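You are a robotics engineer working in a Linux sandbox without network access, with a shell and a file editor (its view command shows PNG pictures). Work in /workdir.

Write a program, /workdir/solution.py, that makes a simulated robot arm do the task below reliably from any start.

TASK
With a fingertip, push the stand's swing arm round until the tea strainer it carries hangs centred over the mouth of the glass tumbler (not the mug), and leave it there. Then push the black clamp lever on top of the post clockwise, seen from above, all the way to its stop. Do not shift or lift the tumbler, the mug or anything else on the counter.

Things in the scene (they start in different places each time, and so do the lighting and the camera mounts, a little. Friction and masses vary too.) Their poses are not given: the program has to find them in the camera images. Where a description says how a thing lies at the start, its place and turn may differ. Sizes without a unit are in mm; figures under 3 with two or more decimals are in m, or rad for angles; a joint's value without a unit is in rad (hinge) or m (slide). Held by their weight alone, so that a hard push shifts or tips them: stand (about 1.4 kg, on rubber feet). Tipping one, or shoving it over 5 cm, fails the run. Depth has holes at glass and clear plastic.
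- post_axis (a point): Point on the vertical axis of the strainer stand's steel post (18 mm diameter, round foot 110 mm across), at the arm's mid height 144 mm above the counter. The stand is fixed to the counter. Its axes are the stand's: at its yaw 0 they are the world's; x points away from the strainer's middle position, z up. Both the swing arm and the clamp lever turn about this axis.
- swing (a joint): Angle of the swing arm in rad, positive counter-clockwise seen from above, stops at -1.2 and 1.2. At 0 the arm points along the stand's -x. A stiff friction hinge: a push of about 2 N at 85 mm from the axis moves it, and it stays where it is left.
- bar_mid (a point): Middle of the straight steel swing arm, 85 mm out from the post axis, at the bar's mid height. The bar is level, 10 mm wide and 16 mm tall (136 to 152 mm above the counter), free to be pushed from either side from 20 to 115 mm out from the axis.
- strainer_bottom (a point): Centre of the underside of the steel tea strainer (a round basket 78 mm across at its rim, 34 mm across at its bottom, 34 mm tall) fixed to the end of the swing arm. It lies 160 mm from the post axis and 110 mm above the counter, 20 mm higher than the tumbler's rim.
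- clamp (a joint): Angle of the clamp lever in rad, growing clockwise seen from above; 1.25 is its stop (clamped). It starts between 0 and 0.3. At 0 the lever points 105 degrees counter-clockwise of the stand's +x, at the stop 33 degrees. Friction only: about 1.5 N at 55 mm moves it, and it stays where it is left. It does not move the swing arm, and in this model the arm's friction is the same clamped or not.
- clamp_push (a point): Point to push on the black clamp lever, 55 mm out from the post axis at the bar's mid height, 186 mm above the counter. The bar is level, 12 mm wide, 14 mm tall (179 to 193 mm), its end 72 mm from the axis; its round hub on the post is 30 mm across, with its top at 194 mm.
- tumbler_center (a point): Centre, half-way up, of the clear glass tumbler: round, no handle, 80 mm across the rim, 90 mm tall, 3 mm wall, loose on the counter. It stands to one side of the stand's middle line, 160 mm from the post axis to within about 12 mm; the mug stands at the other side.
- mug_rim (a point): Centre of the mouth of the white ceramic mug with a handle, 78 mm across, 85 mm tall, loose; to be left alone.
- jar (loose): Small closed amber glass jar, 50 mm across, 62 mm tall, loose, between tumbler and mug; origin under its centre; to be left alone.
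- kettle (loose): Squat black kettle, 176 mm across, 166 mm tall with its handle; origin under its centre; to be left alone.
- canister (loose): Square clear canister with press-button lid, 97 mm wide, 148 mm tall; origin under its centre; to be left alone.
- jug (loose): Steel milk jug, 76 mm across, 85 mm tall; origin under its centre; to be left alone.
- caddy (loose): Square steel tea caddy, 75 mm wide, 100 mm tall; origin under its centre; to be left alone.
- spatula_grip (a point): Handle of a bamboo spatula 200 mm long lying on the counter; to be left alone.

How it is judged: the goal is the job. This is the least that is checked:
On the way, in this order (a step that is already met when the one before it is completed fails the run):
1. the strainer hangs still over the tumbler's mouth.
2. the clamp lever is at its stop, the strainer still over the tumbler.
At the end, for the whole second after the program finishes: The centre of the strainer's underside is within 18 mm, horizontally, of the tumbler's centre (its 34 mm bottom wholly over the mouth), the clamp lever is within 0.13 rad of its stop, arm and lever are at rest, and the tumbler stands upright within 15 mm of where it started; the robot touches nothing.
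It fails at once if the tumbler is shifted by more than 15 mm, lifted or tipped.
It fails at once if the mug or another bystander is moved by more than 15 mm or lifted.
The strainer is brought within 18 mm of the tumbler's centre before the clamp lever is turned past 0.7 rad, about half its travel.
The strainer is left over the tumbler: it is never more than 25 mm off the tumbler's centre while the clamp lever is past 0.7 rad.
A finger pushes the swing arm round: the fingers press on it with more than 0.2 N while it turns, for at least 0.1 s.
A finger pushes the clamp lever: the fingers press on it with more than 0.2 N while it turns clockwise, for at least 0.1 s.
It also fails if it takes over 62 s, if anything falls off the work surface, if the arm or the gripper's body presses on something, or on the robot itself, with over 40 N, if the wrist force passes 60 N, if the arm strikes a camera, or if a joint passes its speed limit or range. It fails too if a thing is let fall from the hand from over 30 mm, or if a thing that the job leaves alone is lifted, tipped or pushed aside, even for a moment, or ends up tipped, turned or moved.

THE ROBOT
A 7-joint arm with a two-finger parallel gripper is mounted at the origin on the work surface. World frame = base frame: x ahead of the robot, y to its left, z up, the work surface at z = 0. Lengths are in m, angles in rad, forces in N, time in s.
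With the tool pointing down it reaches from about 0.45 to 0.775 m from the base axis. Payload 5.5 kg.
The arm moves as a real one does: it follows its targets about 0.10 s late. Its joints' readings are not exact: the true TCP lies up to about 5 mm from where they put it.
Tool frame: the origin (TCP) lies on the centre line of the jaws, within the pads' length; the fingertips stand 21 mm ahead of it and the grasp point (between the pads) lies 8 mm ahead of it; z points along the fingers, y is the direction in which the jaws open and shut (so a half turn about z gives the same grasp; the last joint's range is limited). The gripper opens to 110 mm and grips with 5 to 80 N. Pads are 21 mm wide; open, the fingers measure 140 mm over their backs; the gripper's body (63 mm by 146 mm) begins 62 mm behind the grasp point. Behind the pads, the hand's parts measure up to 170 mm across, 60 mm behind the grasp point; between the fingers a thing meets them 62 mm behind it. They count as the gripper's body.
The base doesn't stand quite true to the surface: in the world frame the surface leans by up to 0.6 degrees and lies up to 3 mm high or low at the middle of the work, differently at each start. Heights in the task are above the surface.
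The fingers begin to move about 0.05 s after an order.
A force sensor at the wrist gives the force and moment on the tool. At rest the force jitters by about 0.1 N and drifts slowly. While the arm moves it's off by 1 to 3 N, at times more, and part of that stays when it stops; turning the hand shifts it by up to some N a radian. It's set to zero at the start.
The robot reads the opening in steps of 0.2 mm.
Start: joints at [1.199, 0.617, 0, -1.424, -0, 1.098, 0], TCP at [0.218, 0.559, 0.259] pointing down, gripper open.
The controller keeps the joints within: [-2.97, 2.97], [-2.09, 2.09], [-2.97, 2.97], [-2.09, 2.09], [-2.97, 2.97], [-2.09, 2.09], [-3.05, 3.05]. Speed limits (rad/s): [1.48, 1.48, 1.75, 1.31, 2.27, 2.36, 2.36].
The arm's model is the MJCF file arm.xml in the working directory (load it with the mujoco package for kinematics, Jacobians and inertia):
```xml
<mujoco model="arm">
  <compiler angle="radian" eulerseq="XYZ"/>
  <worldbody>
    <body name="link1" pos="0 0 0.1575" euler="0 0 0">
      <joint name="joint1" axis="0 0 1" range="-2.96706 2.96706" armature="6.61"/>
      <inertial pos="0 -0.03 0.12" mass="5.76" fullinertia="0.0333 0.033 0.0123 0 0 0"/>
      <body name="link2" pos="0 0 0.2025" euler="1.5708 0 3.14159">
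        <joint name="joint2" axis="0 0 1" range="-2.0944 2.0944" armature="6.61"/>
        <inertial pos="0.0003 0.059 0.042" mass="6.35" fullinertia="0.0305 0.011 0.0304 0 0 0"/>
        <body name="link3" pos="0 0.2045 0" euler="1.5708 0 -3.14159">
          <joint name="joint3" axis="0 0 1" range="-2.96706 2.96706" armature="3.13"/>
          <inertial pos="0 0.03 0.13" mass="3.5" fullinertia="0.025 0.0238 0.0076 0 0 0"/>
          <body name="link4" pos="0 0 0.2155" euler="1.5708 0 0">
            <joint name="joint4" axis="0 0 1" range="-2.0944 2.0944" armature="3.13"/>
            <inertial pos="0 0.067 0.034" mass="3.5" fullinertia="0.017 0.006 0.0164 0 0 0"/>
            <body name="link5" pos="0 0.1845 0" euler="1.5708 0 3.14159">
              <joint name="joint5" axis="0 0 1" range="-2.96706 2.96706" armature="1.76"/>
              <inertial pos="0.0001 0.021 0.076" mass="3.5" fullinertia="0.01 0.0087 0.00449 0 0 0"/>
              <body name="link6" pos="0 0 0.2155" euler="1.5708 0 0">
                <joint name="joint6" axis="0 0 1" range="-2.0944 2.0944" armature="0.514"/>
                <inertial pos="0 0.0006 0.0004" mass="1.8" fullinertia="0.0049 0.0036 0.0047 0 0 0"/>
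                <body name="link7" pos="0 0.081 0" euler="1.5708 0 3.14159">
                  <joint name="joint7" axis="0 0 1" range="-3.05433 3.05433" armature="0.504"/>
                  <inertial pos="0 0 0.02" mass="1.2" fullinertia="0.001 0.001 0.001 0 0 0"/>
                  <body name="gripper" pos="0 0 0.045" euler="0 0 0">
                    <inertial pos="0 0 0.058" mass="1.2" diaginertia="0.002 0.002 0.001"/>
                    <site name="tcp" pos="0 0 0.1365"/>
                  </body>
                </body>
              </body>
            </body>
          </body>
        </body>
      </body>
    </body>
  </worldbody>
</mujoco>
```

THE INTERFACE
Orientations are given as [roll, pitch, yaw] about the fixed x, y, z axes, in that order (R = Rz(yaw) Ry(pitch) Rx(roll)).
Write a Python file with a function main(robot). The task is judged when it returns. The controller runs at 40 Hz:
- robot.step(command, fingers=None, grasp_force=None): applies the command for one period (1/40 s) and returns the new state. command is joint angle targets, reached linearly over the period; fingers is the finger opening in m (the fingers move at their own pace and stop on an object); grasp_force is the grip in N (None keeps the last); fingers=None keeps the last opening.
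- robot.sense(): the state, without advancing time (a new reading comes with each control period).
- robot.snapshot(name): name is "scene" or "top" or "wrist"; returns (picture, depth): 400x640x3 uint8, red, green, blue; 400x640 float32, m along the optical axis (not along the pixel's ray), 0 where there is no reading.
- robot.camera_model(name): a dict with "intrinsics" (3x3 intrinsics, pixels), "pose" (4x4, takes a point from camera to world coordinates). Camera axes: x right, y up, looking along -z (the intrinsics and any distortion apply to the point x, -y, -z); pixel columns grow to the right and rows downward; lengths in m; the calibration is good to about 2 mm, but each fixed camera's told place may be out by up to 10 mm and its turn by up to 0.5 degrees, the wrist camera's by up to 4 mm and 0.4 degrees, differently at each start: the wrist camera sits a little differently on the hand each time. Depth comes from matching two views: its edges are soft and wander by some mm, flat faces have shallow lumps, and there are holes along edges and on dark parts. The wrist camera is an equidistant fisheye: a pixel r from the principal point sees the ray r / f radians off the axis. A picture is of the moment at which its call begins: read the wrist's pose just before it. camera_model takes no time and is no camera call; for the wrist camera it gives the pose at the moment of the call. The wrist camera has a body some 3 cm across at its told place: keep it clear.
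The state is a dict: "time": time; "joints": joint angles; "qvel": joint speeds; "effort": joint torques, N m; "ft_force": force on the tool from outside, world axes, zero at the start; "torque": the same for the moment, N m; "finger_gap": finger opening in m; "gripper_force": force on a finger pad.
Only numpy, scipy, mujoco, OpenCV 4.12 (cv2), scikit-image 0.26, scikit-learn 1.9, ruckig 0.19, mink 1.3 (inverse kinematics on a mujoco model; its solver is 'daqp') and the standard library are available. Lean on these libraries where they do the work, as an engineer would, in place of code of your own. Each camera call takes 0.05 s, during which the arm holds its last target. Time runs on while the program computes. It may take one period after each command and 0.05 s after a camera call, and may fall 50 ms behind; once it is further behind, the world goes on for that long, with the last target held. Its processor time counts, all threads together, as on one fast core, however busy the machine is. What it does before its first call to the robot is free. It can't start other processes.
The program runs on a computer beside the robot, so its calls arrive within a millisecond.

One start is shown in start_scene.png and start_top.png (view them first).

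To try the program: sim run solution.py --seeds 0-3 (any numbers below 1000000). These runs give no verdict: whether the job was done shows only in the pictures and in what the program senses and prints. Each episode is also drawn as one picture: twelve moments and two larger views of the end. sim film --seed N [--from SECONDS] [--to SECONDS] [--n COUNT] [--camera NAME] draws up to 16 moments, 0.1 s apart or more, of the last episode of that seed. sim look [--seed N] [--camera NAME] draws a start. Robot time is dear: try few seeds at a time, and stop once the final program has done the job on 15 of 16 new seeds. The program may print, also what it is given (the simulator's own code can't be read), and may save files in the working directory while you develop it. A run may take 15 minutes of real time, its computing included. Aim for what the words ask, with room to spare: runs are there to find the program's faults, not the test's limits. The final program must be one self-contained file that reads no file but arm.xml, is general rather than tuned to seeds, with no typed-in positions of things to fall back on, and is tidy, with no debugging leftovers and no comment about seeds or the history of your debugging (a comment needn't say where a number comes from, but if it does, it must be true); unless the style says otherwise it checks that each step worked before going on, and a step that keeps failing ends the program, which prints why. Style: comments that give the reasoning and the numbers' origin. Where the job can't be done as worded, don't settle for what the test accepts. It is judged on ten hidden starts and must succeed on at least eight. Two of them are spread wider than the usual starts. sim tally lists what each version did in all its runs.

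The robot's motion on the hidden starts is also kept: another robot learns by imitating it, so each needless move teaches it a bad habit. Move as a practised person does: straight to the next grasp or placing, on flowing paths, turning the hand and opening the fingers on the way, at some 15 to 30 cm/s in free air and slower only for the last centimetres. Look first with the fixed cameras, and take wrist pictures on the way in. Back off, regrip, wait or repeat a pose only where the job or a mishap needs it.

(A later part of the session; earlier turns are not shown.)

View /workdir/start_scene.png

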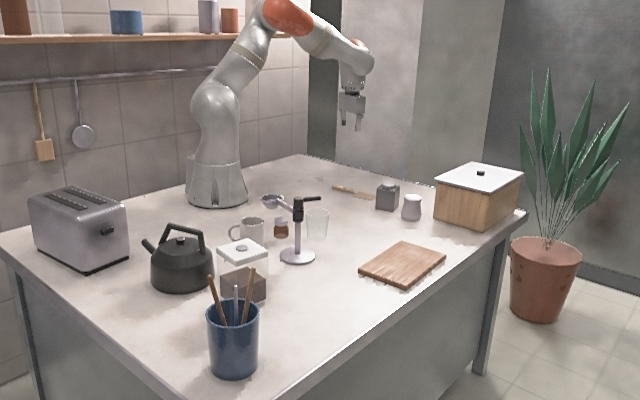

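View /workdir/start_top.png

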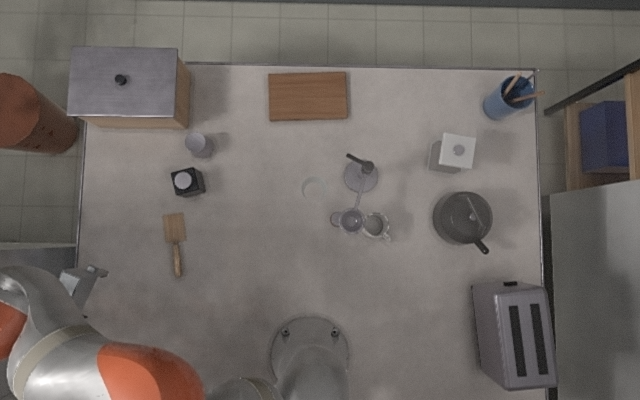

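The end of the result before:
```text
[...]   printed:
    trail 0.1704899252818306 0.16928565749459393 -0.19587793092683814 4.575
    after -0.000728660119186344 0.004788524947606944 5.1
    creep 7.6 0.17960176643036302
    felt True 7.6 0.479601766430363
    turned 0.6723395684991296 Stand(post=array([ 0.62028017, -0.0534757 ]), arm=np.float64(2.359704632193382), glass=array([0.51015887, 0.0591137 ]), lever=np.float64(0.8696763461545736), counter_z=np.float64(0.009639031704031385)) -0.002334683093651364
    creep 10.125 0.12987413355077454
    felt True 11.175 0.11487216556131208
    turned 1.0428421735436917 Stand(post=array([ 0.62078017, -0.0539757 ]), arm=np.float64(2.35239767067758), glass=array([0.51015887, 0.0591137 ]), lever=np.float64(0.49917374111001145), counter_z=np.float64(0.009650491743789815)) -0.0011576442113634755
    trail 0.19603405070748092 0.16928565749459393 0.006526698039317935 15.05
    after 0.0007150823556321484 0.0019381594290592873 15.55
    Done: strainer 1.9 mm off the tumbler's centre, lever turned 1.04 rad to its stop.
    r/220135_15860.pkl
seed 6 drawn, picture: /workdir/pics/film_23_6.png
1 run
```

```bash
cd /workdir; sed -i 's/^STOP_FORCE = .*/STOP_FORCE = 1.5         # N of rise; measured: up to 0.7 N of noise, over 2 N at the stop/; /#DBG/d' solution.py; awk 'length>100{print FNR": "length}' solution.py; sed -n '1,62p;255,600p' solution.py
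```

```text
"""Swing the tea strainer over the glass tumbler, then push the clamp lever to its stop.

The top camera finds the stand and the tumbler roughly. The wrist camera, which is kept on the
side the finger pushes towards, then measures them to a millimetre or two. Both pushes are arcs
about the post, made with the shut fingers. Nothing shows where the lever's stop is (the foot is
round, so the stand's yaw can't be seen), so the stop is felt with the wrist force sensor.

A "bearing" is a direction in the world's xy plane; a "height" is above the counter.
"""
from dataclasses import dataclass
from functools import lru_cache

import cv2
import mink
import mujoco
import numpy as np
from ruckig import ControlInterface, InputParameter, OutputParameter, Ruckig, Synchronization

cv2.setNumThreads(1)  # processor time is charged for all threads together
MODEL = mujoco.MjModel.from_xml_path("arm.xml")

# Sizes from the task's description (m, rad).
PERIOD = 1 / 40
JOINT_SPEEDS = np.array([1.48, 1.48, 1.75, 1.31, 2.27, 2.36, 2.36])
TIP_AHEAD = 0.021                             # fingertips ahead of the TCP
FINGER_HALF = np.array([0.0105, 0.015])       # shut fingers: 21 mm by (140 - 110) mm
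ARM_LENGTH, BAR_HALF, BAR_TOP = 0.160, 0.005, 0.152
STRAINER_RADIUS, STRAINER_TOP = 0.039, 0.144
HUB_RADIUS, HUB_TOP = 0.015, 0.194
LEVER_HALF = 0.006
LEVER_TRAVEL = (0.95, 1.25)                   # starts at 0 to 0.3, stops at 1.25
GLASS_RADIUS, GLASS_TOP = 0.040, 0.090

# Where the fingers push. From 88 to 96 mm out they clear both the lever's end (72) and the
# strainer's rim (121). With the tips 137 mm high they cover the bar, and the hand's body, 73 mm
# higher, passes 16 mm over the hub. At 180 mm they cover the lever and pass well over the bar;
# their outer edge meets the lever 15 mm from its end, their inner edge stays 12 mm off the hub.
BAR_RADIUS, BAR_TIP = 0.096, 0.137
LEVER_RADIUS, LEVER_TIP = 0.057, 0.180
CLEAR_TIP = 0.220        # tips above all of the stand, even with the counter 10 mm out
STANDOFF = 0.012         # gap before a push: three times the wrist camera's 4 mm error

# The fingers' friction is about as large as the push itself, and a few mm of error decide which
# way it drags. Dragged towards its strainer side, the stand rocks onto the edge of its foot and
# then twists with no rise in force. So the fingers slip on purpose, the way that steadies it.
BAR_SLIP_IN = 0.008      # m over the whole push: away from the strainer's weight
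LEVER_SLIP_DOWN = 0.015  # m/rad: presses the stand onto the counter
LEVER_SLIP_OUT = 0.004   # m/rad: outweighs an inward slip from 4 mm of camera error

TRAVEL_SPEED = 0.30      # m/s in free air
CREEP_SPEED = 0.30       # rad/s (18 mm/s): the arm's 0.1 s lag then overruns the stop by 2 mm
STOP_FORCE = 1.5         # N of rise; measured: up to 0.7 N of noise, over 2 N at the stop
LEVER_FORCE = 2.5        # N, at most, to turn the lever: 1.5 of push and as much of drag
COLLISION_FORCE = 12.0   # N, far above either push plus the sensor's 3 N of error
ARC_TOLERANCE = 0.008    # m; with the tumbler 12 mm off the arc this makes 14.4 of the 18 mm
ATTEMPTS = 3


class Failure(Exception):
    """A step did not work and the program can't go on."""


        self.arm = near(bearing(strainer - self.post), self.arm)

    def see_bar(self, view):
        self.arm = near(find_spoke(view, self.post, (0.06, 0.11), BAR_TOP), self.arm)

    def see_lever(self, view):
        self.lever = near(find_spoke(view, self.post, (0.03, 0.065), HUB_TOP - 0.001), self.arm)

    def see_glass(self, view):
        """Keeps the earlier estimate if little of the rim is in sight."""
        # The holes along the stand's own edges are not glass.
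        by_stand = cv2.dilate(np.uint8(view.height > GLASS_TOP + 0.005), np.ones((9, 9))) > 0
        glass, seen = find_circle(view, view.holes & ~by_stand, view.height < GLASS_TOP,
                                  self.glass, 0.02, GLASS_RADIUS, GLASS_TOP)
        if seen > 0.3:
            self.glass = glass


# ---------------------------------------------------------------- moving

class Axis:
    """A jerk-limited coordinate (or pair of them) whose goal may be changed in mid-move."""

    def __init__(self, value, acceleration):
        value = np.atleast_1d(value).tolist()
        self.size = n = len(value)
        self.generator = Ruckig(n, PERIOD)
        self.now, self.next = InputParameter(n), OutputParameter(n)
        self.now.synchronization = Synchronization.Phase
        self.now.max_acceleration = [acceleration] * n
        self.now.max_jerk = [6 * acceleration] * n
        self.halt_at(value)

    def halt_at(self, value):
        self.now.current_position = np.atleast_1d(value).tolist()
        self.now.current_velocity = self.now.current_acceleration = [0.0] * self.size
        self.to(value, 1.0)

    def to(self, goal, speed):
        self.now.control_interface = ControlInterface.Position
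        self.now.target_position = np.atleast_1d(goal).tolist()
        self.now.target_velocity = [0.0] * self.size
        self.now.max_velocity = [speed] * self.size

    def glide(self, velocity):
        """Changes smoothly to a steady velocity, and keeps it until told otherwise."""
        self.now.control_interface = ControlInterface.Velocity
        self.now.target_velocity = [velocity]

    def advance(self):
        self.generator.update(self.now, self.next)
        self.next.pass_to_input(self.now)

    @property
    def value(self):
        return np.squeeze(self.now.current_position)[()]

    @property
    def speed(self):
        return np.linalg.norm(self.now.current_velocity)

    @property
    def left(self):
        return np.linalg.norm(self.value - self.now.target_position)


class Hand:
    """Moves the downward-pointing hand in polar coordinates about a movable pivot.

    With the pivot on the post, a push is a move of the one coordinate `angle`. The pivot itself
    is carried in polar coordinates about the robot's base, which keeps the long first move out
    of the zone near the base that the arm can't reach. Moves of the axes overlap, so that
    corners are rounded. `yaw` is the bearing of the side of the hand that carries the camera,
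    and `edge` is the point of the fingers that follows the path (ahead and left of the TCP).
    """
    ARC_SCALE = 0.6  # m per rad of the pivot's bearing: the middle of the arm's reach

    def __init__(self, robot, angle):
        self.robot, self.state = robot, robot.sense()
        self.command, self.actual = mink.Configuration(MODEL), mink.Configuration(MODEL)
        self.command.update(self.state["joints"])
        self.reach_task = mink.FrameTask("tcp", "site", 1.0, 1.0)
        elbow_task = mink.PostureTask(MODEL, cost=[0, 0, 0.1, 0, 0, 0, 0])  # keeps the elbow up
        elbow_task.set_target(np.zeros(7))
        self.tasks = [self.reach_task, elbow_task]
        speeds = {f"joint{i + 1}": 0.9 * speed for i, speed in enumerate(JOINT_SPEEDS)}
        self.limits = [mink.ConfigurationLimit(MODEL, min_distance_from_limits=0.03),
                       mink.VelocityLimit(MODEL, speeds)]

        tcp = self.measured_pose()
        self.pivot = Axis(self.about_base(tcp[:2, 3] - BAR_RADIUS * unit(angle)), 0.5)
        self.angle = Axis(angle, 4.0)
        self.radius = Axis(BAR_RADIUS, 0.4)
        self.tip_z = Axis(tcp[2, 3] - TIP_AHEAD, 0.6)
        self.yaw = Axis(bearing(-tcp[:2, 0]), 4.0)
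        self.edge = Axis([0.0, 0.0], 0.2)
        self.axes = [self.pivot, self.angle, self.radius, self.tip_z, self.yaw, self.edge]

    def about_base(self, xy):
        return [self.ARC_SCALE * bearing(xy), np.linalg.norm(xy)]

    def pivot_to(self, xy, speed):
        self.pivot.to(self.about_base(xy), speed)

    def measured_pose(self):
        self.actual.update(self.state["joints"])
        return self.actual.get_transform_frame_to_world("tcp", "site").as_matrix()

    def edge_offset(self):
        return self.edge.value @ unit(self.yaw.value + np.array([0, np.pi / 2]))

    def measured_angle(self, post):
        point = self.measured_pose()[:2, 3] + self.edge_offset()
        return near(bearing(point - post), self.angle.value)

    def look(self):
        self.state = self.robot.sense()
        return View(self.robot, "wrist")

    def step(self, guarded=True):
        for axis in self.axes:
            axis.advance()
        arc, distance = self.pivot.value
        xy = distance * unit(arc / self.ARC_SCALE) + self.radius.value * unit(self.angle.value)
        xy -= self.edge_offset()
        down = mink.SO3.from_rpy_radians(0.0, np.pi, self.yaw.value)
        self.reach_task.set_target(mink.SE3.from_rotation_and_translation(
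            down, np.r_[xy, self.tip_z.value + TIP_AHEAD]))
        velocity = mink.solve_ik(self.command, self.tasks, PERIOD, "daqp", damping=1e-6,
                                 limits=self.limits)
        self.command.integrate_inplace(velocity, PERIOD)
        self.state = self.robot.step(self.command.q, fingers=0.0, grasp_force=10.0)
        if guarded and np.linalg.norm(self.state["ft_force"]) > COLLISION_FORCE:
            raise Failure("the hand ran into something")

    def halt(self):
        for axis in self.axes:
            axis.halt_at(axis.value)

    def run_until(self, done, guarded=True):
        while not done():
            self.step(guarded)

    def finish(self, guarded=True):
        """Completes all moves, and lets the arm make up its 0.1 s of lag."""
        self.run_until(lambda: all(axis.left < 1e-4 for axis in self.axes), guarded)
        for _ in range(4):
            self.step(guarded)


# ---------------------------------------------------------------- the job

def within_range(yaw, xy):
    """The nearest yaw that the last joint (range 3.05 rad) can give the hand at this place."""
    return np.clip(yaw, bearing(xy) - 2.9, bearing(xy) + 2.9)


def bar_trail(gap=0.0):
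    """Angle about the post by which the TCP trails the bar when the fingers are gap from it."""
    return np.arcsin((BAR_HALF + FINGER_HALF[0] + gap) / (BAR_RADIUS - BAR_SLIP_IN / 2))


def behind_bar(stand):
    """Where to come down: on the side of the bar away from the tumbler."""
    return stand.arm - np.sign(stand.to_go) * bar_trail(STANDOFF)


def facing(stand, angle, sense):
    """The yaw, for fingers at this angle, that lays them flat on the bar with the camera ahead."""
    inwards = angle + sense * bar_trail() - np.pi  # along the bar, towards the post
    return within_range(inwards - sense * np.pi / 2, stand.post + BAR_RADIUS * unit(angle))


def fly_to_bar(hand, stand):
    """Brings the hand, turning on the way, to just short of the point above the push's start."""
    hand.pivot_to(stand.post, TRAVEL_SPEED)
    hand.radius.to(BAR_RADIUS, 0.1)
    hand.edge.to([0.0, 0.0], 0.05)
    hand.angle.to(behind_bar(stand), 1.5)
    yaw = facing(stand, behind_bar(stand), np.sign(stand.to_go))
    seconds = max(hand.pivot.left / TRAVEL_SPEED, 0.1)
    hand.yaw.to(yaw, np.clip(abs(yaw - hand.yaw.value) / seconds, 0.1, 1.8))
    hand.run_until(lambda: hand.pivot.left < 0.08)
    hand.tip_z.to(stand.counter_z + CLEAR_TIP, 0.05)
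    hand.run_until(lambda: hand.pivot.left < 0.012 and hand.yaw.left < 0.15
                   and hand.angle.left < 0.1)


def first_look(hand, stand):
    """Replaces the top camera's estimates, which may be 20 mm out, with the wrist camera's."""
    view, rough_strainer = hand.look(), stand.strainer
    stand.see_post(view, reach=0.035)
    stand.see_strainer(view, stand.strainer, reach=0.025)
    stand.see_lever(view)
    stand.glass = stand.glass + stand.strainer - rough_strainer  # same error for things so close
    stand.see_glass(view)


def push_bar(hand, stand):
    """Comes down behind the bar and pushes it round until the strainer is over the tumbler."""
    sense, speed = np.sign(stand.to_go), 0.8

    def turn_to(angle):
        hand.angle.to(angle, speed)
        hand.yaw.to(facing(stand, angle, sense), speed)

    def push_on(trail):
        turn_to(stand.arm + stand.to_go - sense * trail)

    hand.pivot_to(stand.post, 0.1)
    turn_to(behind_bar(stand))
    hand.tip_z.to(stand.counter_z + BAR_TIP, 0.18)
    hand.run_until(lambda: hand.tip_z.left < 0.012)  # down before the standoff is used up

    # Part of the way round, with the tumbler's rim still in sight, one picture shows how far the
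    # finger really trails the bar. The camera's error on the hand then drops out of the result.
    nominal = bar_trail()
    push_on(nominal)
    hand.radius.to(BAR_RADIUS - BAR_SLIP_IN, BAR_SLIP_IN * speed / (hand.angle.left + 0.2))
    hand.run_until(lambda: hand.angle.left < min(0.15, abs(stand.to_go) / 4))
    view, finger = hand.look(), hand.measured_angle(stand.post)
    stand.see_strainer(view, stand.post + ARM_LENGTH * unit(finger + sense * nominal), reach=0.025)
    stand.see_glass(view)
    trail = sense * (stand.arm - finger)
    push_on(np.clip(trail, nominal - 0.07, nominal + 0.07))  # 0.07 rad: 6 mm, beyond any error
    hand.run_until(lambda: hand.angle.left < 0.001)

    # Leave the bar backwards and upwards, and check the result on the way.
    hand.angle.to(hand.angle.value - sense * 0.1, speed)
    hand.tip_z.to(stand.counter_z + LEVER_TIP, 0.15)
    hand.run_until(lambda: hand.tip_z.left < LEVER_TIP - BAR_TIP - 0.004)
    stand.see_strainer(hand.look(), stand.glass, reach=0.035)


def swing_strainer(hand, stand):
    """Starts above the bar and ends rising from it, with the strainer over the tumbler."""
    for attempt in range(ATTEMPTS):
        if attempt:
            hand.tip_z.to(stand.counter_z + CLEAR_TIP, 0.18)
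            hand.run_until(lambda: hand.tip_z.left < 0.01)
            fly_to_bar(hand, stand)
        push_bar(hand, stand)
        if stand.arc_error < ARC_TOLERANCE:
            return
    raise Failure(f"the strainer stays {1000 * stand.arc_error:.0f} mm along its arc from the "
                  "tumbler")


def turn_lever(hand, speed):
    hand.angle.glide(-speed)
    hand.tip_z.glide(-speed * LEVER_SLIP_DOWN)
    hand.radius.glide(speed * LEVER_SLIP_OUT)


def creep_to_stop(hand, touch, end):
    """Creeps on clockwise. True once the force rises, False if the angle `end` comes first.

    The sensor's offset and the lever's friction are unknown but steady at a steady speed, so
    the last two readings are compared with those of the half second before. Near the angle
    `touch`, where the finger first meets the lever, the rise must exceed that friction as well.
    """
    turn_lever(hand, CREEP_SPEED)
    hand.run_until(lambda: hand.angle.speed < CREEP_SPEED + 0.01)
    forces = []
    while hand.angle.value > end:
        hand.step()
        forces.append(hand.state["ft_force"])
        if len(forces) >= 8:
            rise = np.mean(forces[-2:], axis=0) - np.median(forces[-20:-4], axis=0)
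            # The lever pushes the finger back and, by friction, about as much upwards.
            resisting = np.r_[unit(hand.angle.value + np.pi / 2), 1.0] / np.sqrt(2)
            expected = LEVER_FORCE if hand.angle.value > touch - 0.2 else 0.0
            if rise @ resisting > expected + STOP_FORCE:
                return True
    return False


def push_lever(hand, stand, earliest, latest):
    """Pushes the lever clockwise to a stop that lies between two bearings. True if it was felt."""
    # Turning the hand upsets the force reading, so it takes its last yaw early: one a little past
    # lying flat on the lever at the stop. The fingers' outer edge then does all the pushing, so
    # the force has no step in it before the stop.
    hand.yaw.to(within_range(latest - 0.2 - np.pi / 2, stand.post), 1.8)

    def edge_at(lever, gap=0.0):
        return lever + np.arcsin((LEVER_HALF + gap) / LEVER_RADIUS)

    if hand.angle.value > stand.arm:  # the bar is in the way: rise over it first
        hand.run_until(lambda: hand.tip_z.value > stand.counter_z + BAR_TOP + 0.008)
    hand.edge.to(FINGER_HALF, 0.05)
    hand.radius.to(LEVER_RADIUS, 0.1)
    hand.angle.to(edge_at(stand.lever, STANDOFF), 2.0)
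    hand.run_until(lambda: hand.radius.left < 0.004 and hand.angle.left < 0.25
                   and hand.yaw.left < 0.9)
    hand.tip_z.to(stand.counter_z + LEVER_TIP, 0.15)  # already there, except on a second try
    hand.run_until(lambda: hand.tip_z.left < 0.005)

    # Slowing down takes 0.25 rad; the rest of the 0.45 lets the force settle before the stop can
    # come, even with the camera's error. The 0.12 rad (7 mm) at the far end is for that error too.
    turn_lever(hand, 1.1)
    hand.run_until(lambda: hand.angle.value < edge_at(earliest) + 0.45)
    felt = creep_to_stop(hand, edge_at(stand.lever), edge_at(latest) - 0.12)

    # The command runs ahead of the arm: take it back at once so as not to rock the stand.
    hand.halt()
    hand.angle.halt_at(hand.measured_angle(stand.post))
    hand.angle.to(hand.angle.value + 0.15, 1.0)
    hand.run_until(lambda: hand.angle.left < 0.11)
    return felt


def withdraw(hand, stand, guarded=True):
    hand.tip_z.to(stand.counter_z + CLEAR_TIP, 0.18)
    hand.finish(guarded)


def clamp(hand, stand):
    """Clamps the lever and leaves the hand above it. Returns how far the lever has turned."""
    start = stand.lever = near(stand.lever, hand.angle.value - np.pi / 2)
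    for _ in range(ATTEMPTS):
        felt = push_lever(hand, stand, *(start - np.array(LEVER_TRAVEL)))
        withdraw(hand, stand)
        view = hand.look()
        stand.see_post(view)
        stand.see_bar(view)
        stand.see_lever(view)
        stand.lever = near(stand.lever, start)
        turned = start - stand.lever
        # Unless the stop was felt, only the full travel proves that the lever has reached it.
        # The 0.1 rad allows for the camera's error and is inside the task's 0.13.
        if turned > LEVER_TRAVEL[0 if felt else 1] - 0.1:
            return turned
    raise Failure(f"the lever turned {turned:.2f} rad and did not reach its stop")


def main(robot):
    hand = None
    try:
        post, strainer, glass = survey(View(robot, "top"))
        arm = near(bearing(strainer - post), np.pi)
        stand = Stand(strainer - ARM_LENGTH * unit(arm), arm, glass)
        rays_of(robot.camera_model("wrist"), fisheye=True)  # cached now, not while moving
        hand = Hand(robot, behind_bar(stand))

        fly_to_bar(hand, stand)
        first_look(hand, stand)
```

```bash
cd /workdir; cat > fuzz.py <<'E'
import numpy as np, solution as S, mujoco, io, contextlib
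from solution import unit,bearing,near
m=S.MODEL;d=mujoco.MjData(m)
def fk(q):
    d.qpos[:]=q;mujoco.mj_kinematics(m,d);return d.site_xpos[0].copy(),d.site_xmat[0].reshape(3,3).copy()
per=np.array([(a,b) for a in np.linspace(-.0105,.0105,6) for b in np.linspace(-.015,.015,8)])
class W:
    def __init__(s,r):
        s.post=np.array([r.uniform(.52,.70),r.uniform(-.28,.28)]);s.yaw=r.uniform(-.8,.8);sg=r.choice([-1,1])
        s.goal=sg*r.uniform(.4,1.1);s.arm=np.pi+s.yaw+np.clip(s.goal-sg*r.uniform(.3,1.3),-.6,.6);s.glass=s.post+.16*unit(np.pi+s.yaw+s.goal)
        s.lever=s.yaw+1.8326-r.uniform(0,.3);s.stop=s.yaw+1.8326-1.25;s.q=np.array([1.199,.617,0,-1.424,0,1.098,0]);s.h=[s.q]*3;s.t=0;s.F=np.zeros(3)
        s.err=r.uniform(-.012,.012,2);s.vmax=0;s.qm=9;s.hub=9;s.back=0;s.early=0;s.ik=0
    def sense(s): return dict(joints=s.q,ft_force=s.F,time=s.t)
    def camera_model(s,n): return dict(intrinsics=np.array([[300,0,320],[0,300,200],[0,0,1.]]))
    def step(s,c,**k):
        s.vmax=max(s.vmax,(abs(c-s.h[-1])*40/S.JOINT_SPEEDS).max());s.qm=min(s.qm,(m.jnt_range[:,1]-abs(c)).min());s.h.append(c.copy());s.q=s.h[-4];s.t+=.025;assert s.t<60
        s.ik=max(s.ik,np.linalg.norm(fk(c)[0]-H[0].reach_task.transform_target_to_world.translation()))
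        p,R=fk(s.q);P=p[:2]+per@R[:2,:2].T-s.post;tip=p[2]-.021;s.F=np.zeros(3);r=np.hypot(*P.T)
        if tip<.194:s.hub=min(s.hub,r.min()-.015)
        for name,top,half,end in (('arm',.152,.005,.12),('lever',.193,.006,.072)):
            a=getattr(s,name)
            if tip<top:
                k=(r<end)&(abs(P@unit(a+np.pi/2))<half)&(P@unit(a)>0)
                if k.any():
                    sg=-np.sign((p[:2]-s.post)@unit(a+np.pi/2));b=near(bearing(P[k]),a)+sg*np.arcsin(half/r[k]);b=b.max() if sg>0 else b.min()
                    if name=='lever':
                        if sg>0:s.back+=b-a
                        if abs(s.arm-bearing(s.glass-s.post)%(2*np.pi))>.1:s.early+=abs(b-a)
                        f=5 if b<s.stop else 1.5;b=max(b,s.stop);s.F=np.r_[unit(b+np.pi/2),1]*f
                    setattr(s,name,b)
        return s.sense()
H=[None];oi=S.Hand.__init__
def hi(s,*a):oi(s,*a);H[0]=s
S.Hand.__init__=hi
S.View=lambda r,n:r
S.survey=lambda w:(w.post+w.err,w.post+w.err+.16*unit(w.arm),w.glass+w.err)
S.Stand.see_post=lambda s,w,reach=0:setattr(s,'post',w.post)
S.Stand.see_strainer=lambda s,w,g,reach:setattr(s,'arm',w.arm)
S.Stand.see_bar=lambda s,w:setattr(s,'arm',w.arm)
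S.Stand.see_lever=lambda s,w:setattr(s,'lever',w.lever)
S.Stand.see_glass=lambda s,w:setattr(s,'glass',w.glass)
out=[]
for i in range(250):
    w=W(np.random.default_rng(i));o=io.StringIO()
    try:
        with contextlib.redirect_stdout(o):S.main(w)
    except Exception as e: print(i,'EXC',repr(e)[:200]);continue
    x=[w.t,np.linalg.norm(w.post+.16*unit(w.arm)-w.glass),w.lever-w.stop,w.vmax,w.qm,w.hub,w.back,w.early,w.ik];out.append(x)
    if 'Done' not in o.getvalue() or x[1]>.004 or x[2]>.01 or x[5]<.008 or x[6]+x[7]>0 or x[8]>.003 or x[0]>15: print(i,np.round(x,3),w.post.round(2),round(w.yaw,2),round(w.goal,2),o.getvalue()[:40].strip())
print(np.min(out,0).round(4),np.max(out,0).round(4))
E
OPENBLAS_NUM_THREADS=1 python fuzz.py
```

```text
[7.950e+00 7.000e-04 0.000e+00 3.927e-01 7.800e-02 2.030e-02 0.000e+00
 0.000e+00 0.000e+00] [1.1425e+01 1.6000e-03 0.0000e+00 8.3380e-01 6.7290e-01 2.5500e-02
 0.0000e+00 0.0000e+00 2.0000e-04]
```

```bash
cd /workdir; sed -i 's/measures them to a millimetre or two\./measures them to a few millimetres./; s/^LEVER_FORCE = .*/LEVER_FORCE = 2.5        # N to turn the lever: 1.5 of push, as much of drag, and some margin/' solution.py; sim run solution.py --seeds 100-107
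```

```text
seed 100: ran (11.26 s, 0.16 s of it while the program computed)
  peaks (forces smoothed over 0.04 s; joint_speed as a share of its limit): {'wrist_N': 4.91, 'joint_speed': 0.78}
  printed:
    Done: strainer 5.2 mm off the tumbler's centre, lever turned 1.05 rad to its stop.
seed 101: ran (10.96 s, 0.16 s of it while the program computed)
  peaks (forces smoothed over 0.04 s; joint_speed as a share of its limit): {'wrist_N': 3.17, 'joint_speed': 0.6}
  printed:
    Done: strainer 3.3 mm off the tumbler's centre, lever turned 0.97 rad to its stop.
seed 102: ran (11.14 s, 0.14 s of it while the program computed)
  peaks (forces smoothed over 0.04 s; joint_speed as a share of its limit): {'wrist_N': 3.88, 'joint_speed': 0.6}
  printed:
    Done: strainer 0.7 mm off the tumbler's centre, lever turned 1.11 rad to its stop.
seed 103: ran (11.14 s, 0.14 s of it while the program computed)
  peaks (forces smoothed over 0.04 s; joint_speed as a share of its limit): {'wrist_N': 5.45, 'joint_speed': 0.79}
  printed:
    Done: strainer 12.9 mm off the tumbler's centre, lever turned 1.02 rad to its stop.
seed 104: ran (11.03 s, 0.16 s of it while the program computed)
  peaks (forces smoothed over 0.04 s; joint_speed as a share of its limit): {'wrist_N': 4.42, 'joint_speed': 0.78}
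  printed:
    Done: strainer 6.0 mm off the tumbler's centre, lever turned 1.05 rad to its stop.
seed 105: ran (11.1 s, 0.17 s of it while the program computed)
  peaks (forces smoothed over 0.04 s; joint_speed as a share of its limit): {'wrist_N': 3.4, 'joint_speed': 0.58}
  printed:
    Done: strainer 3.3 mm off the tumbler's centre, lever turned 1.07 rad to its stop.
seed 106: ran (12.01 s, 0.18 s of it while the program computed)
  peaks (forces smoothed over 0.04 s; joint_speed as a share of its limit): {'wrist_N': 4.78, 'joint_speed': 0.8}
  printed:
    Done: strainer 6.3 mm off the tumbler's centre, lever turned 1.13 rad to its stop.
seed 107: ran (11.6 s, 0.23 s of it while the program computed)
  peaks (forces smoothed over 0.04 s; joint_speed as a share of its limit): {'wrist_N': 3.52, 'joint_speed': 0.42}
  printed:
    Done: strainer 2.8 mm off the tumbler's centre, lever turned 1.19 rad to its stop.
seed 100 drawn, picture: /workdir/pics/film_31_100.png
seed 101 drawn, picture: /workdir/pics/film_31_101.png
seed 102 drawn, picture: /workdir/pics/film_31_102.png
seed 103 drawn, picture: /workdir/pics/film_31_103.png
seed 104 drawn, picture: /workdir/pics/film_31_104.png
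seed 105 drawn, picture: /workdir/pics/film_31_105.png
seed 106 drawn, picture: /workdir/pics/film_31_106.png
seed 107 drawn, picture: /workdir/pics/film_31_107.png
8 run
```

```bash
cd /workdir; sim film --seed 103 --from 3.4 --to 11 --n 12 --camera wrist
```

View /workdir/pics/film_31_103.png

```text
picture: /workdir/pics/part_1_103.png
```

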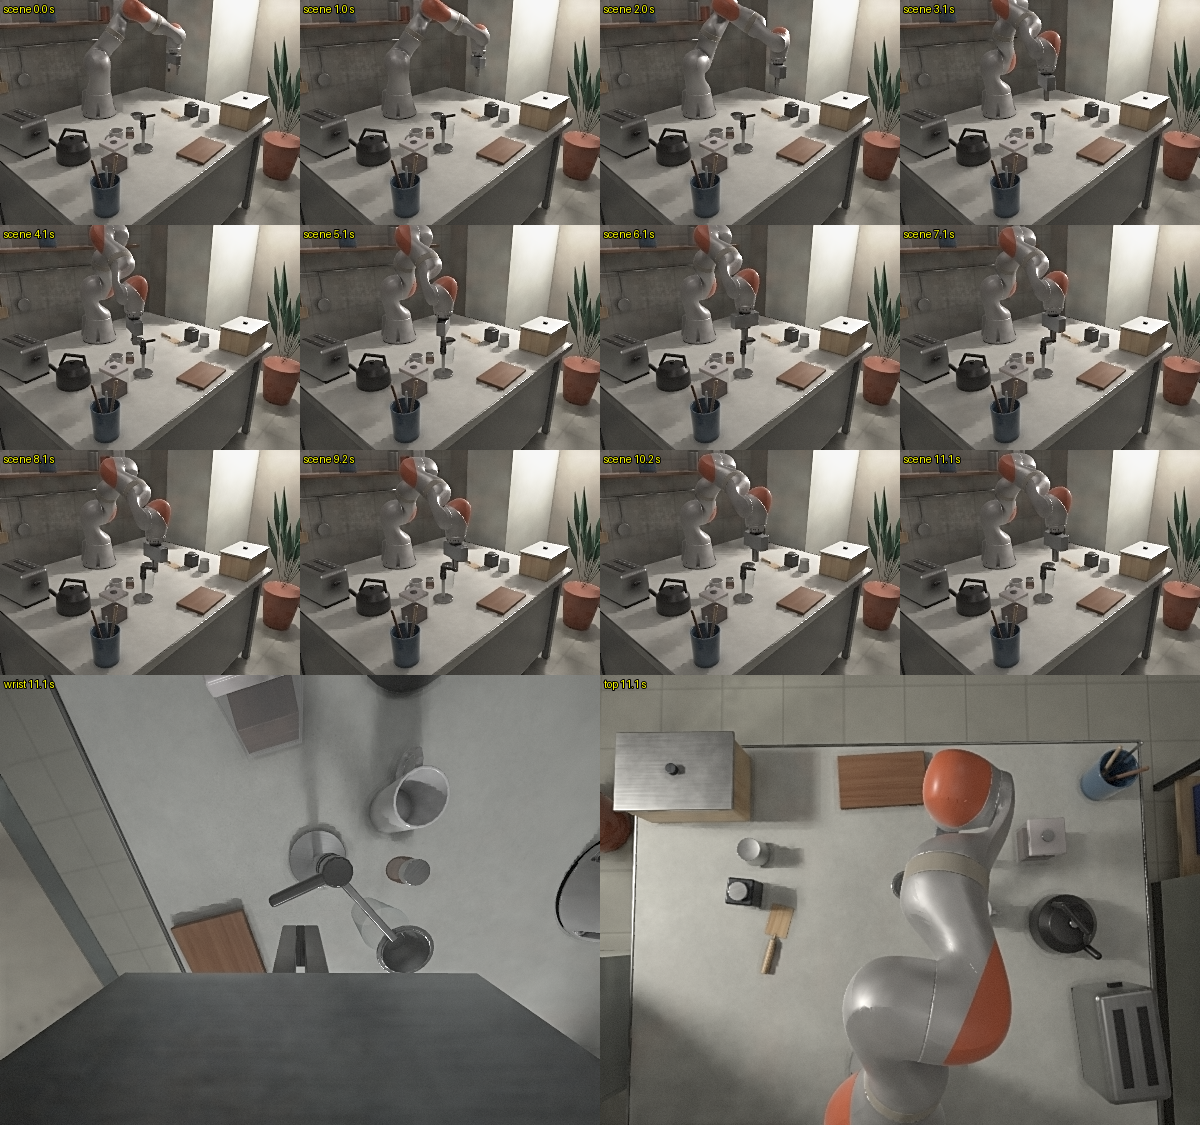

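View /workdir/pics/part_1_103.png

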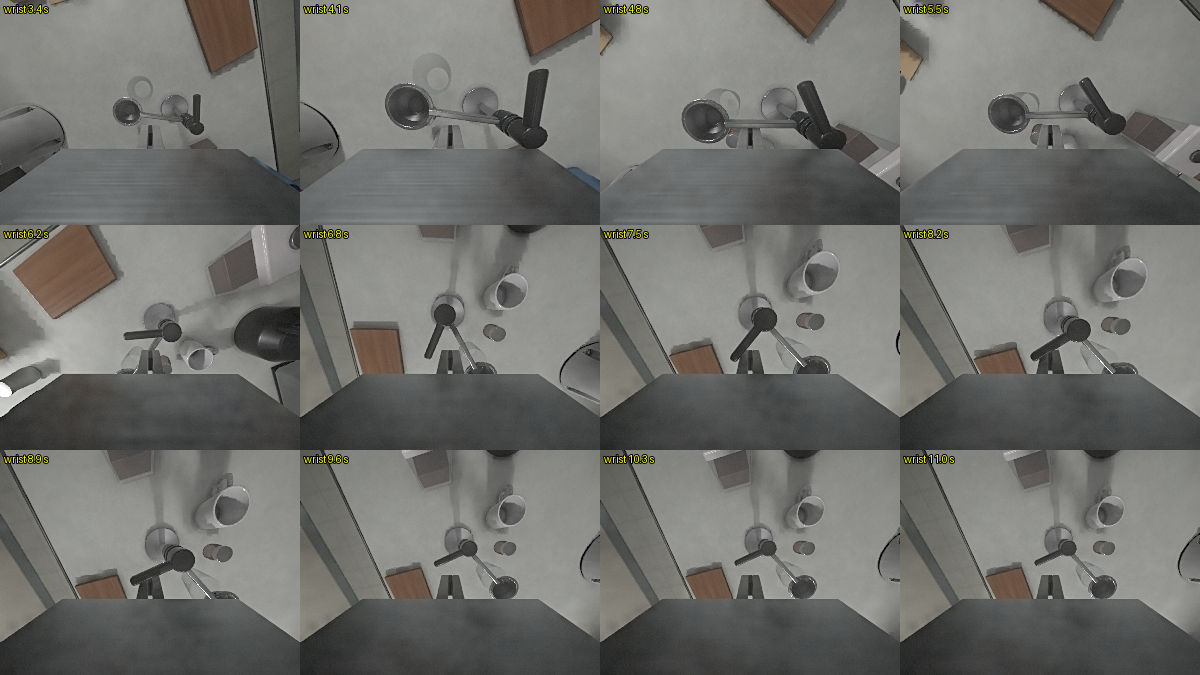

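```bash
cd /workdir; sim run solution.py --seeds 108-115; sim tally; python - <<'E'
import cv2,glob,numpy as np
ims=[cv2.imread(glob.glob(f'pics/film_*_{s}.png')[0])[675:1000,130:600] for s in range(100,116)]
cv2.imwrite('a.png',np.vstack([np.hstack(ims[i:i+4]) for i in range(0,16,4)]))
E
```

View /workdir/a.png

```text
seed 108: ran (10.95 s, 0.38 s of it while the program computed)
  peaks (forces smoothed over 0.04 s; joint_speed as a share of its limit): {'wrist_N': 3.9, 'joint_speed': 0.79}
  printed:
    Done: strainer 9.6 mm off the tumbler's centre, lever turned 1.07 rad to its stop.
seed 109: ran (12.19 s, 0.34 s of it while the program computed)
  peaks (forces smoothed over 0.04 s; joint_speed as a share of its limit): {'wrist_N': 3.83, 'joint_speed': 0.78}
  printed:
    Done: strainer 9.7 mm off the tumbler's centre, lever turned 1.39 rad to its stop.
seed 110: ran (11.89 s, 0.34 s of it while the program computed)
  peaks (forces smoothed over 0.04 s; joint_speed as a share of its limit): {'wrist_N': 3.2, 'joint_speed': 0.46}
  printed:
    Done: strainer 5.7 mm off the tumbler's centre, lever turned 1.24 rad to its stop.
seed 111: ran (11.82 s, 0.39 s of it while the program computed)
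  peaks (forces smoothed over 0.04 s; joint_speed as a share of its limit): {'wrist_N': 5.02, 'joint_speed': 0.79}
  printed:
    Done: strainer 7.2 mm off the tumbler's centre, lever turned 1.06 rad to its stop.
seed 112: ran (11.18 s, 0.06 s of it while the program computed)
  peaks (forces smoothed over 0.04 s; joint_speed as a share of its limit): {'wrist_N': 4.84, 'joint_speed': 0.78}
  printed:
    Done: strainer 2.0 mm off the tumbler's centre, lever turned 0.96 rad to its stop.
seed 113: ran (11.08 s, 0.06 s of it while the program computed)
  peaks (forces smoothed over 0.04 s; joint_speed as a share of its limit): {'wrist_N': 3.74, 'joint_speed': 0.44}
  printed:
    Done: strainer 0.9 mm off the tumbler's centre, lever turned 1.12 rad to its stop.
seed 114: ran (11.05 s, 0.15 s of it while the program computed)
  peaks (forces smoothed over 0.04 s; joint_speed as a share of its limit): {'wrist_N': 5.22, 'joint_speed': 0.79}
  printed:
    Done: strainer 3.0 mm off the tumbler's centre, lever turned 0.99 rad to its stop.
seed 115: ran (10.73 s, 0.13 s of it while the program computed)
  peaks (forces smoothed over 0.04 s; joint_speed as a share of its limit): {'wrist_N': 4.17, 'joint_speed': 0.58}
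  printed:
    Done: strainer 5.5 mm off the tumbler's centre, lever turned 1.01 rad to its stop.
seed 108 drawn, picture: /workdir/pics/film_39_108.png
seed 109 drawn, picture: /workdir/pics/film_39_109.png
seed 110 drawn, picture: /workdir/pics/film_39_110.png
seed 111 drawn, picture: /workdir/pics/film_39_111.png
seed 112 drawn, picture: /workdir/pics/film_39_112.png
seed 113 drawn, picture: /workdir/pics/film_39_113.png
seed 114 drawn, picture: /workdir/pics/film_39_114.png
seed 115 drawn, picture: /workdir/pics/film_39_115.png
8 run
version 1, cap.py: 1 runs, on seeds 0; peak wrist force 0 N, highest fall 0 mm, largest shift of a thing to be left alone 0 mm
version 2, cap.py: 5 runs, on seeds 1-5; peak wrist force 0 N, highest fall 0 mm, largest shift of a thing to be left alone 0 mm
version 3, run.py: 2 runs, on seeds 0-1; peak wrist force 2 N, highest fall 0 mm, largest shift of a thing to be left alone 0 mm
version 4, run.py: 2 runs, on seeds 0-1; peak wrist force 4 N, highest fall 0 mm, largest shift of a thing to be left alone 0 mm
version 5, run.py: 4 runs, on seeds 2-5; peak wrist force 4 N, highest fall 0 mm, largest shift of a thing to be left alone 0 mm
version 6, run.py: 4 runs, on seeds 2-5; peak wrist force 4 N, highest fall 0 mm, largest shift of a thing to be left alone 0 mm
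version 7, run.py: 1 runs, on seeds 6; peak wrist force 3 N, highest fall 0 mm, largest shift of a thing to be left alone 0 mm
version 8, run.py: 3 runs, on seeds 7-9; peak wrist force 6 N, highest fall 0 mm, largest shift of a thing to be left alone 0 mm
version 9, run.py: 1 runs, on seeds 6; peak wrist force 5 N, highest fall 0 mm, largest shift of a thing to be left alone 0 mm
version 10, solution.py as it stands: 16 runs, on seeds 100-115; peak wrist force 6 N, highest fall 0 mm, largest shift of a thing to be left alone 0 mm
```

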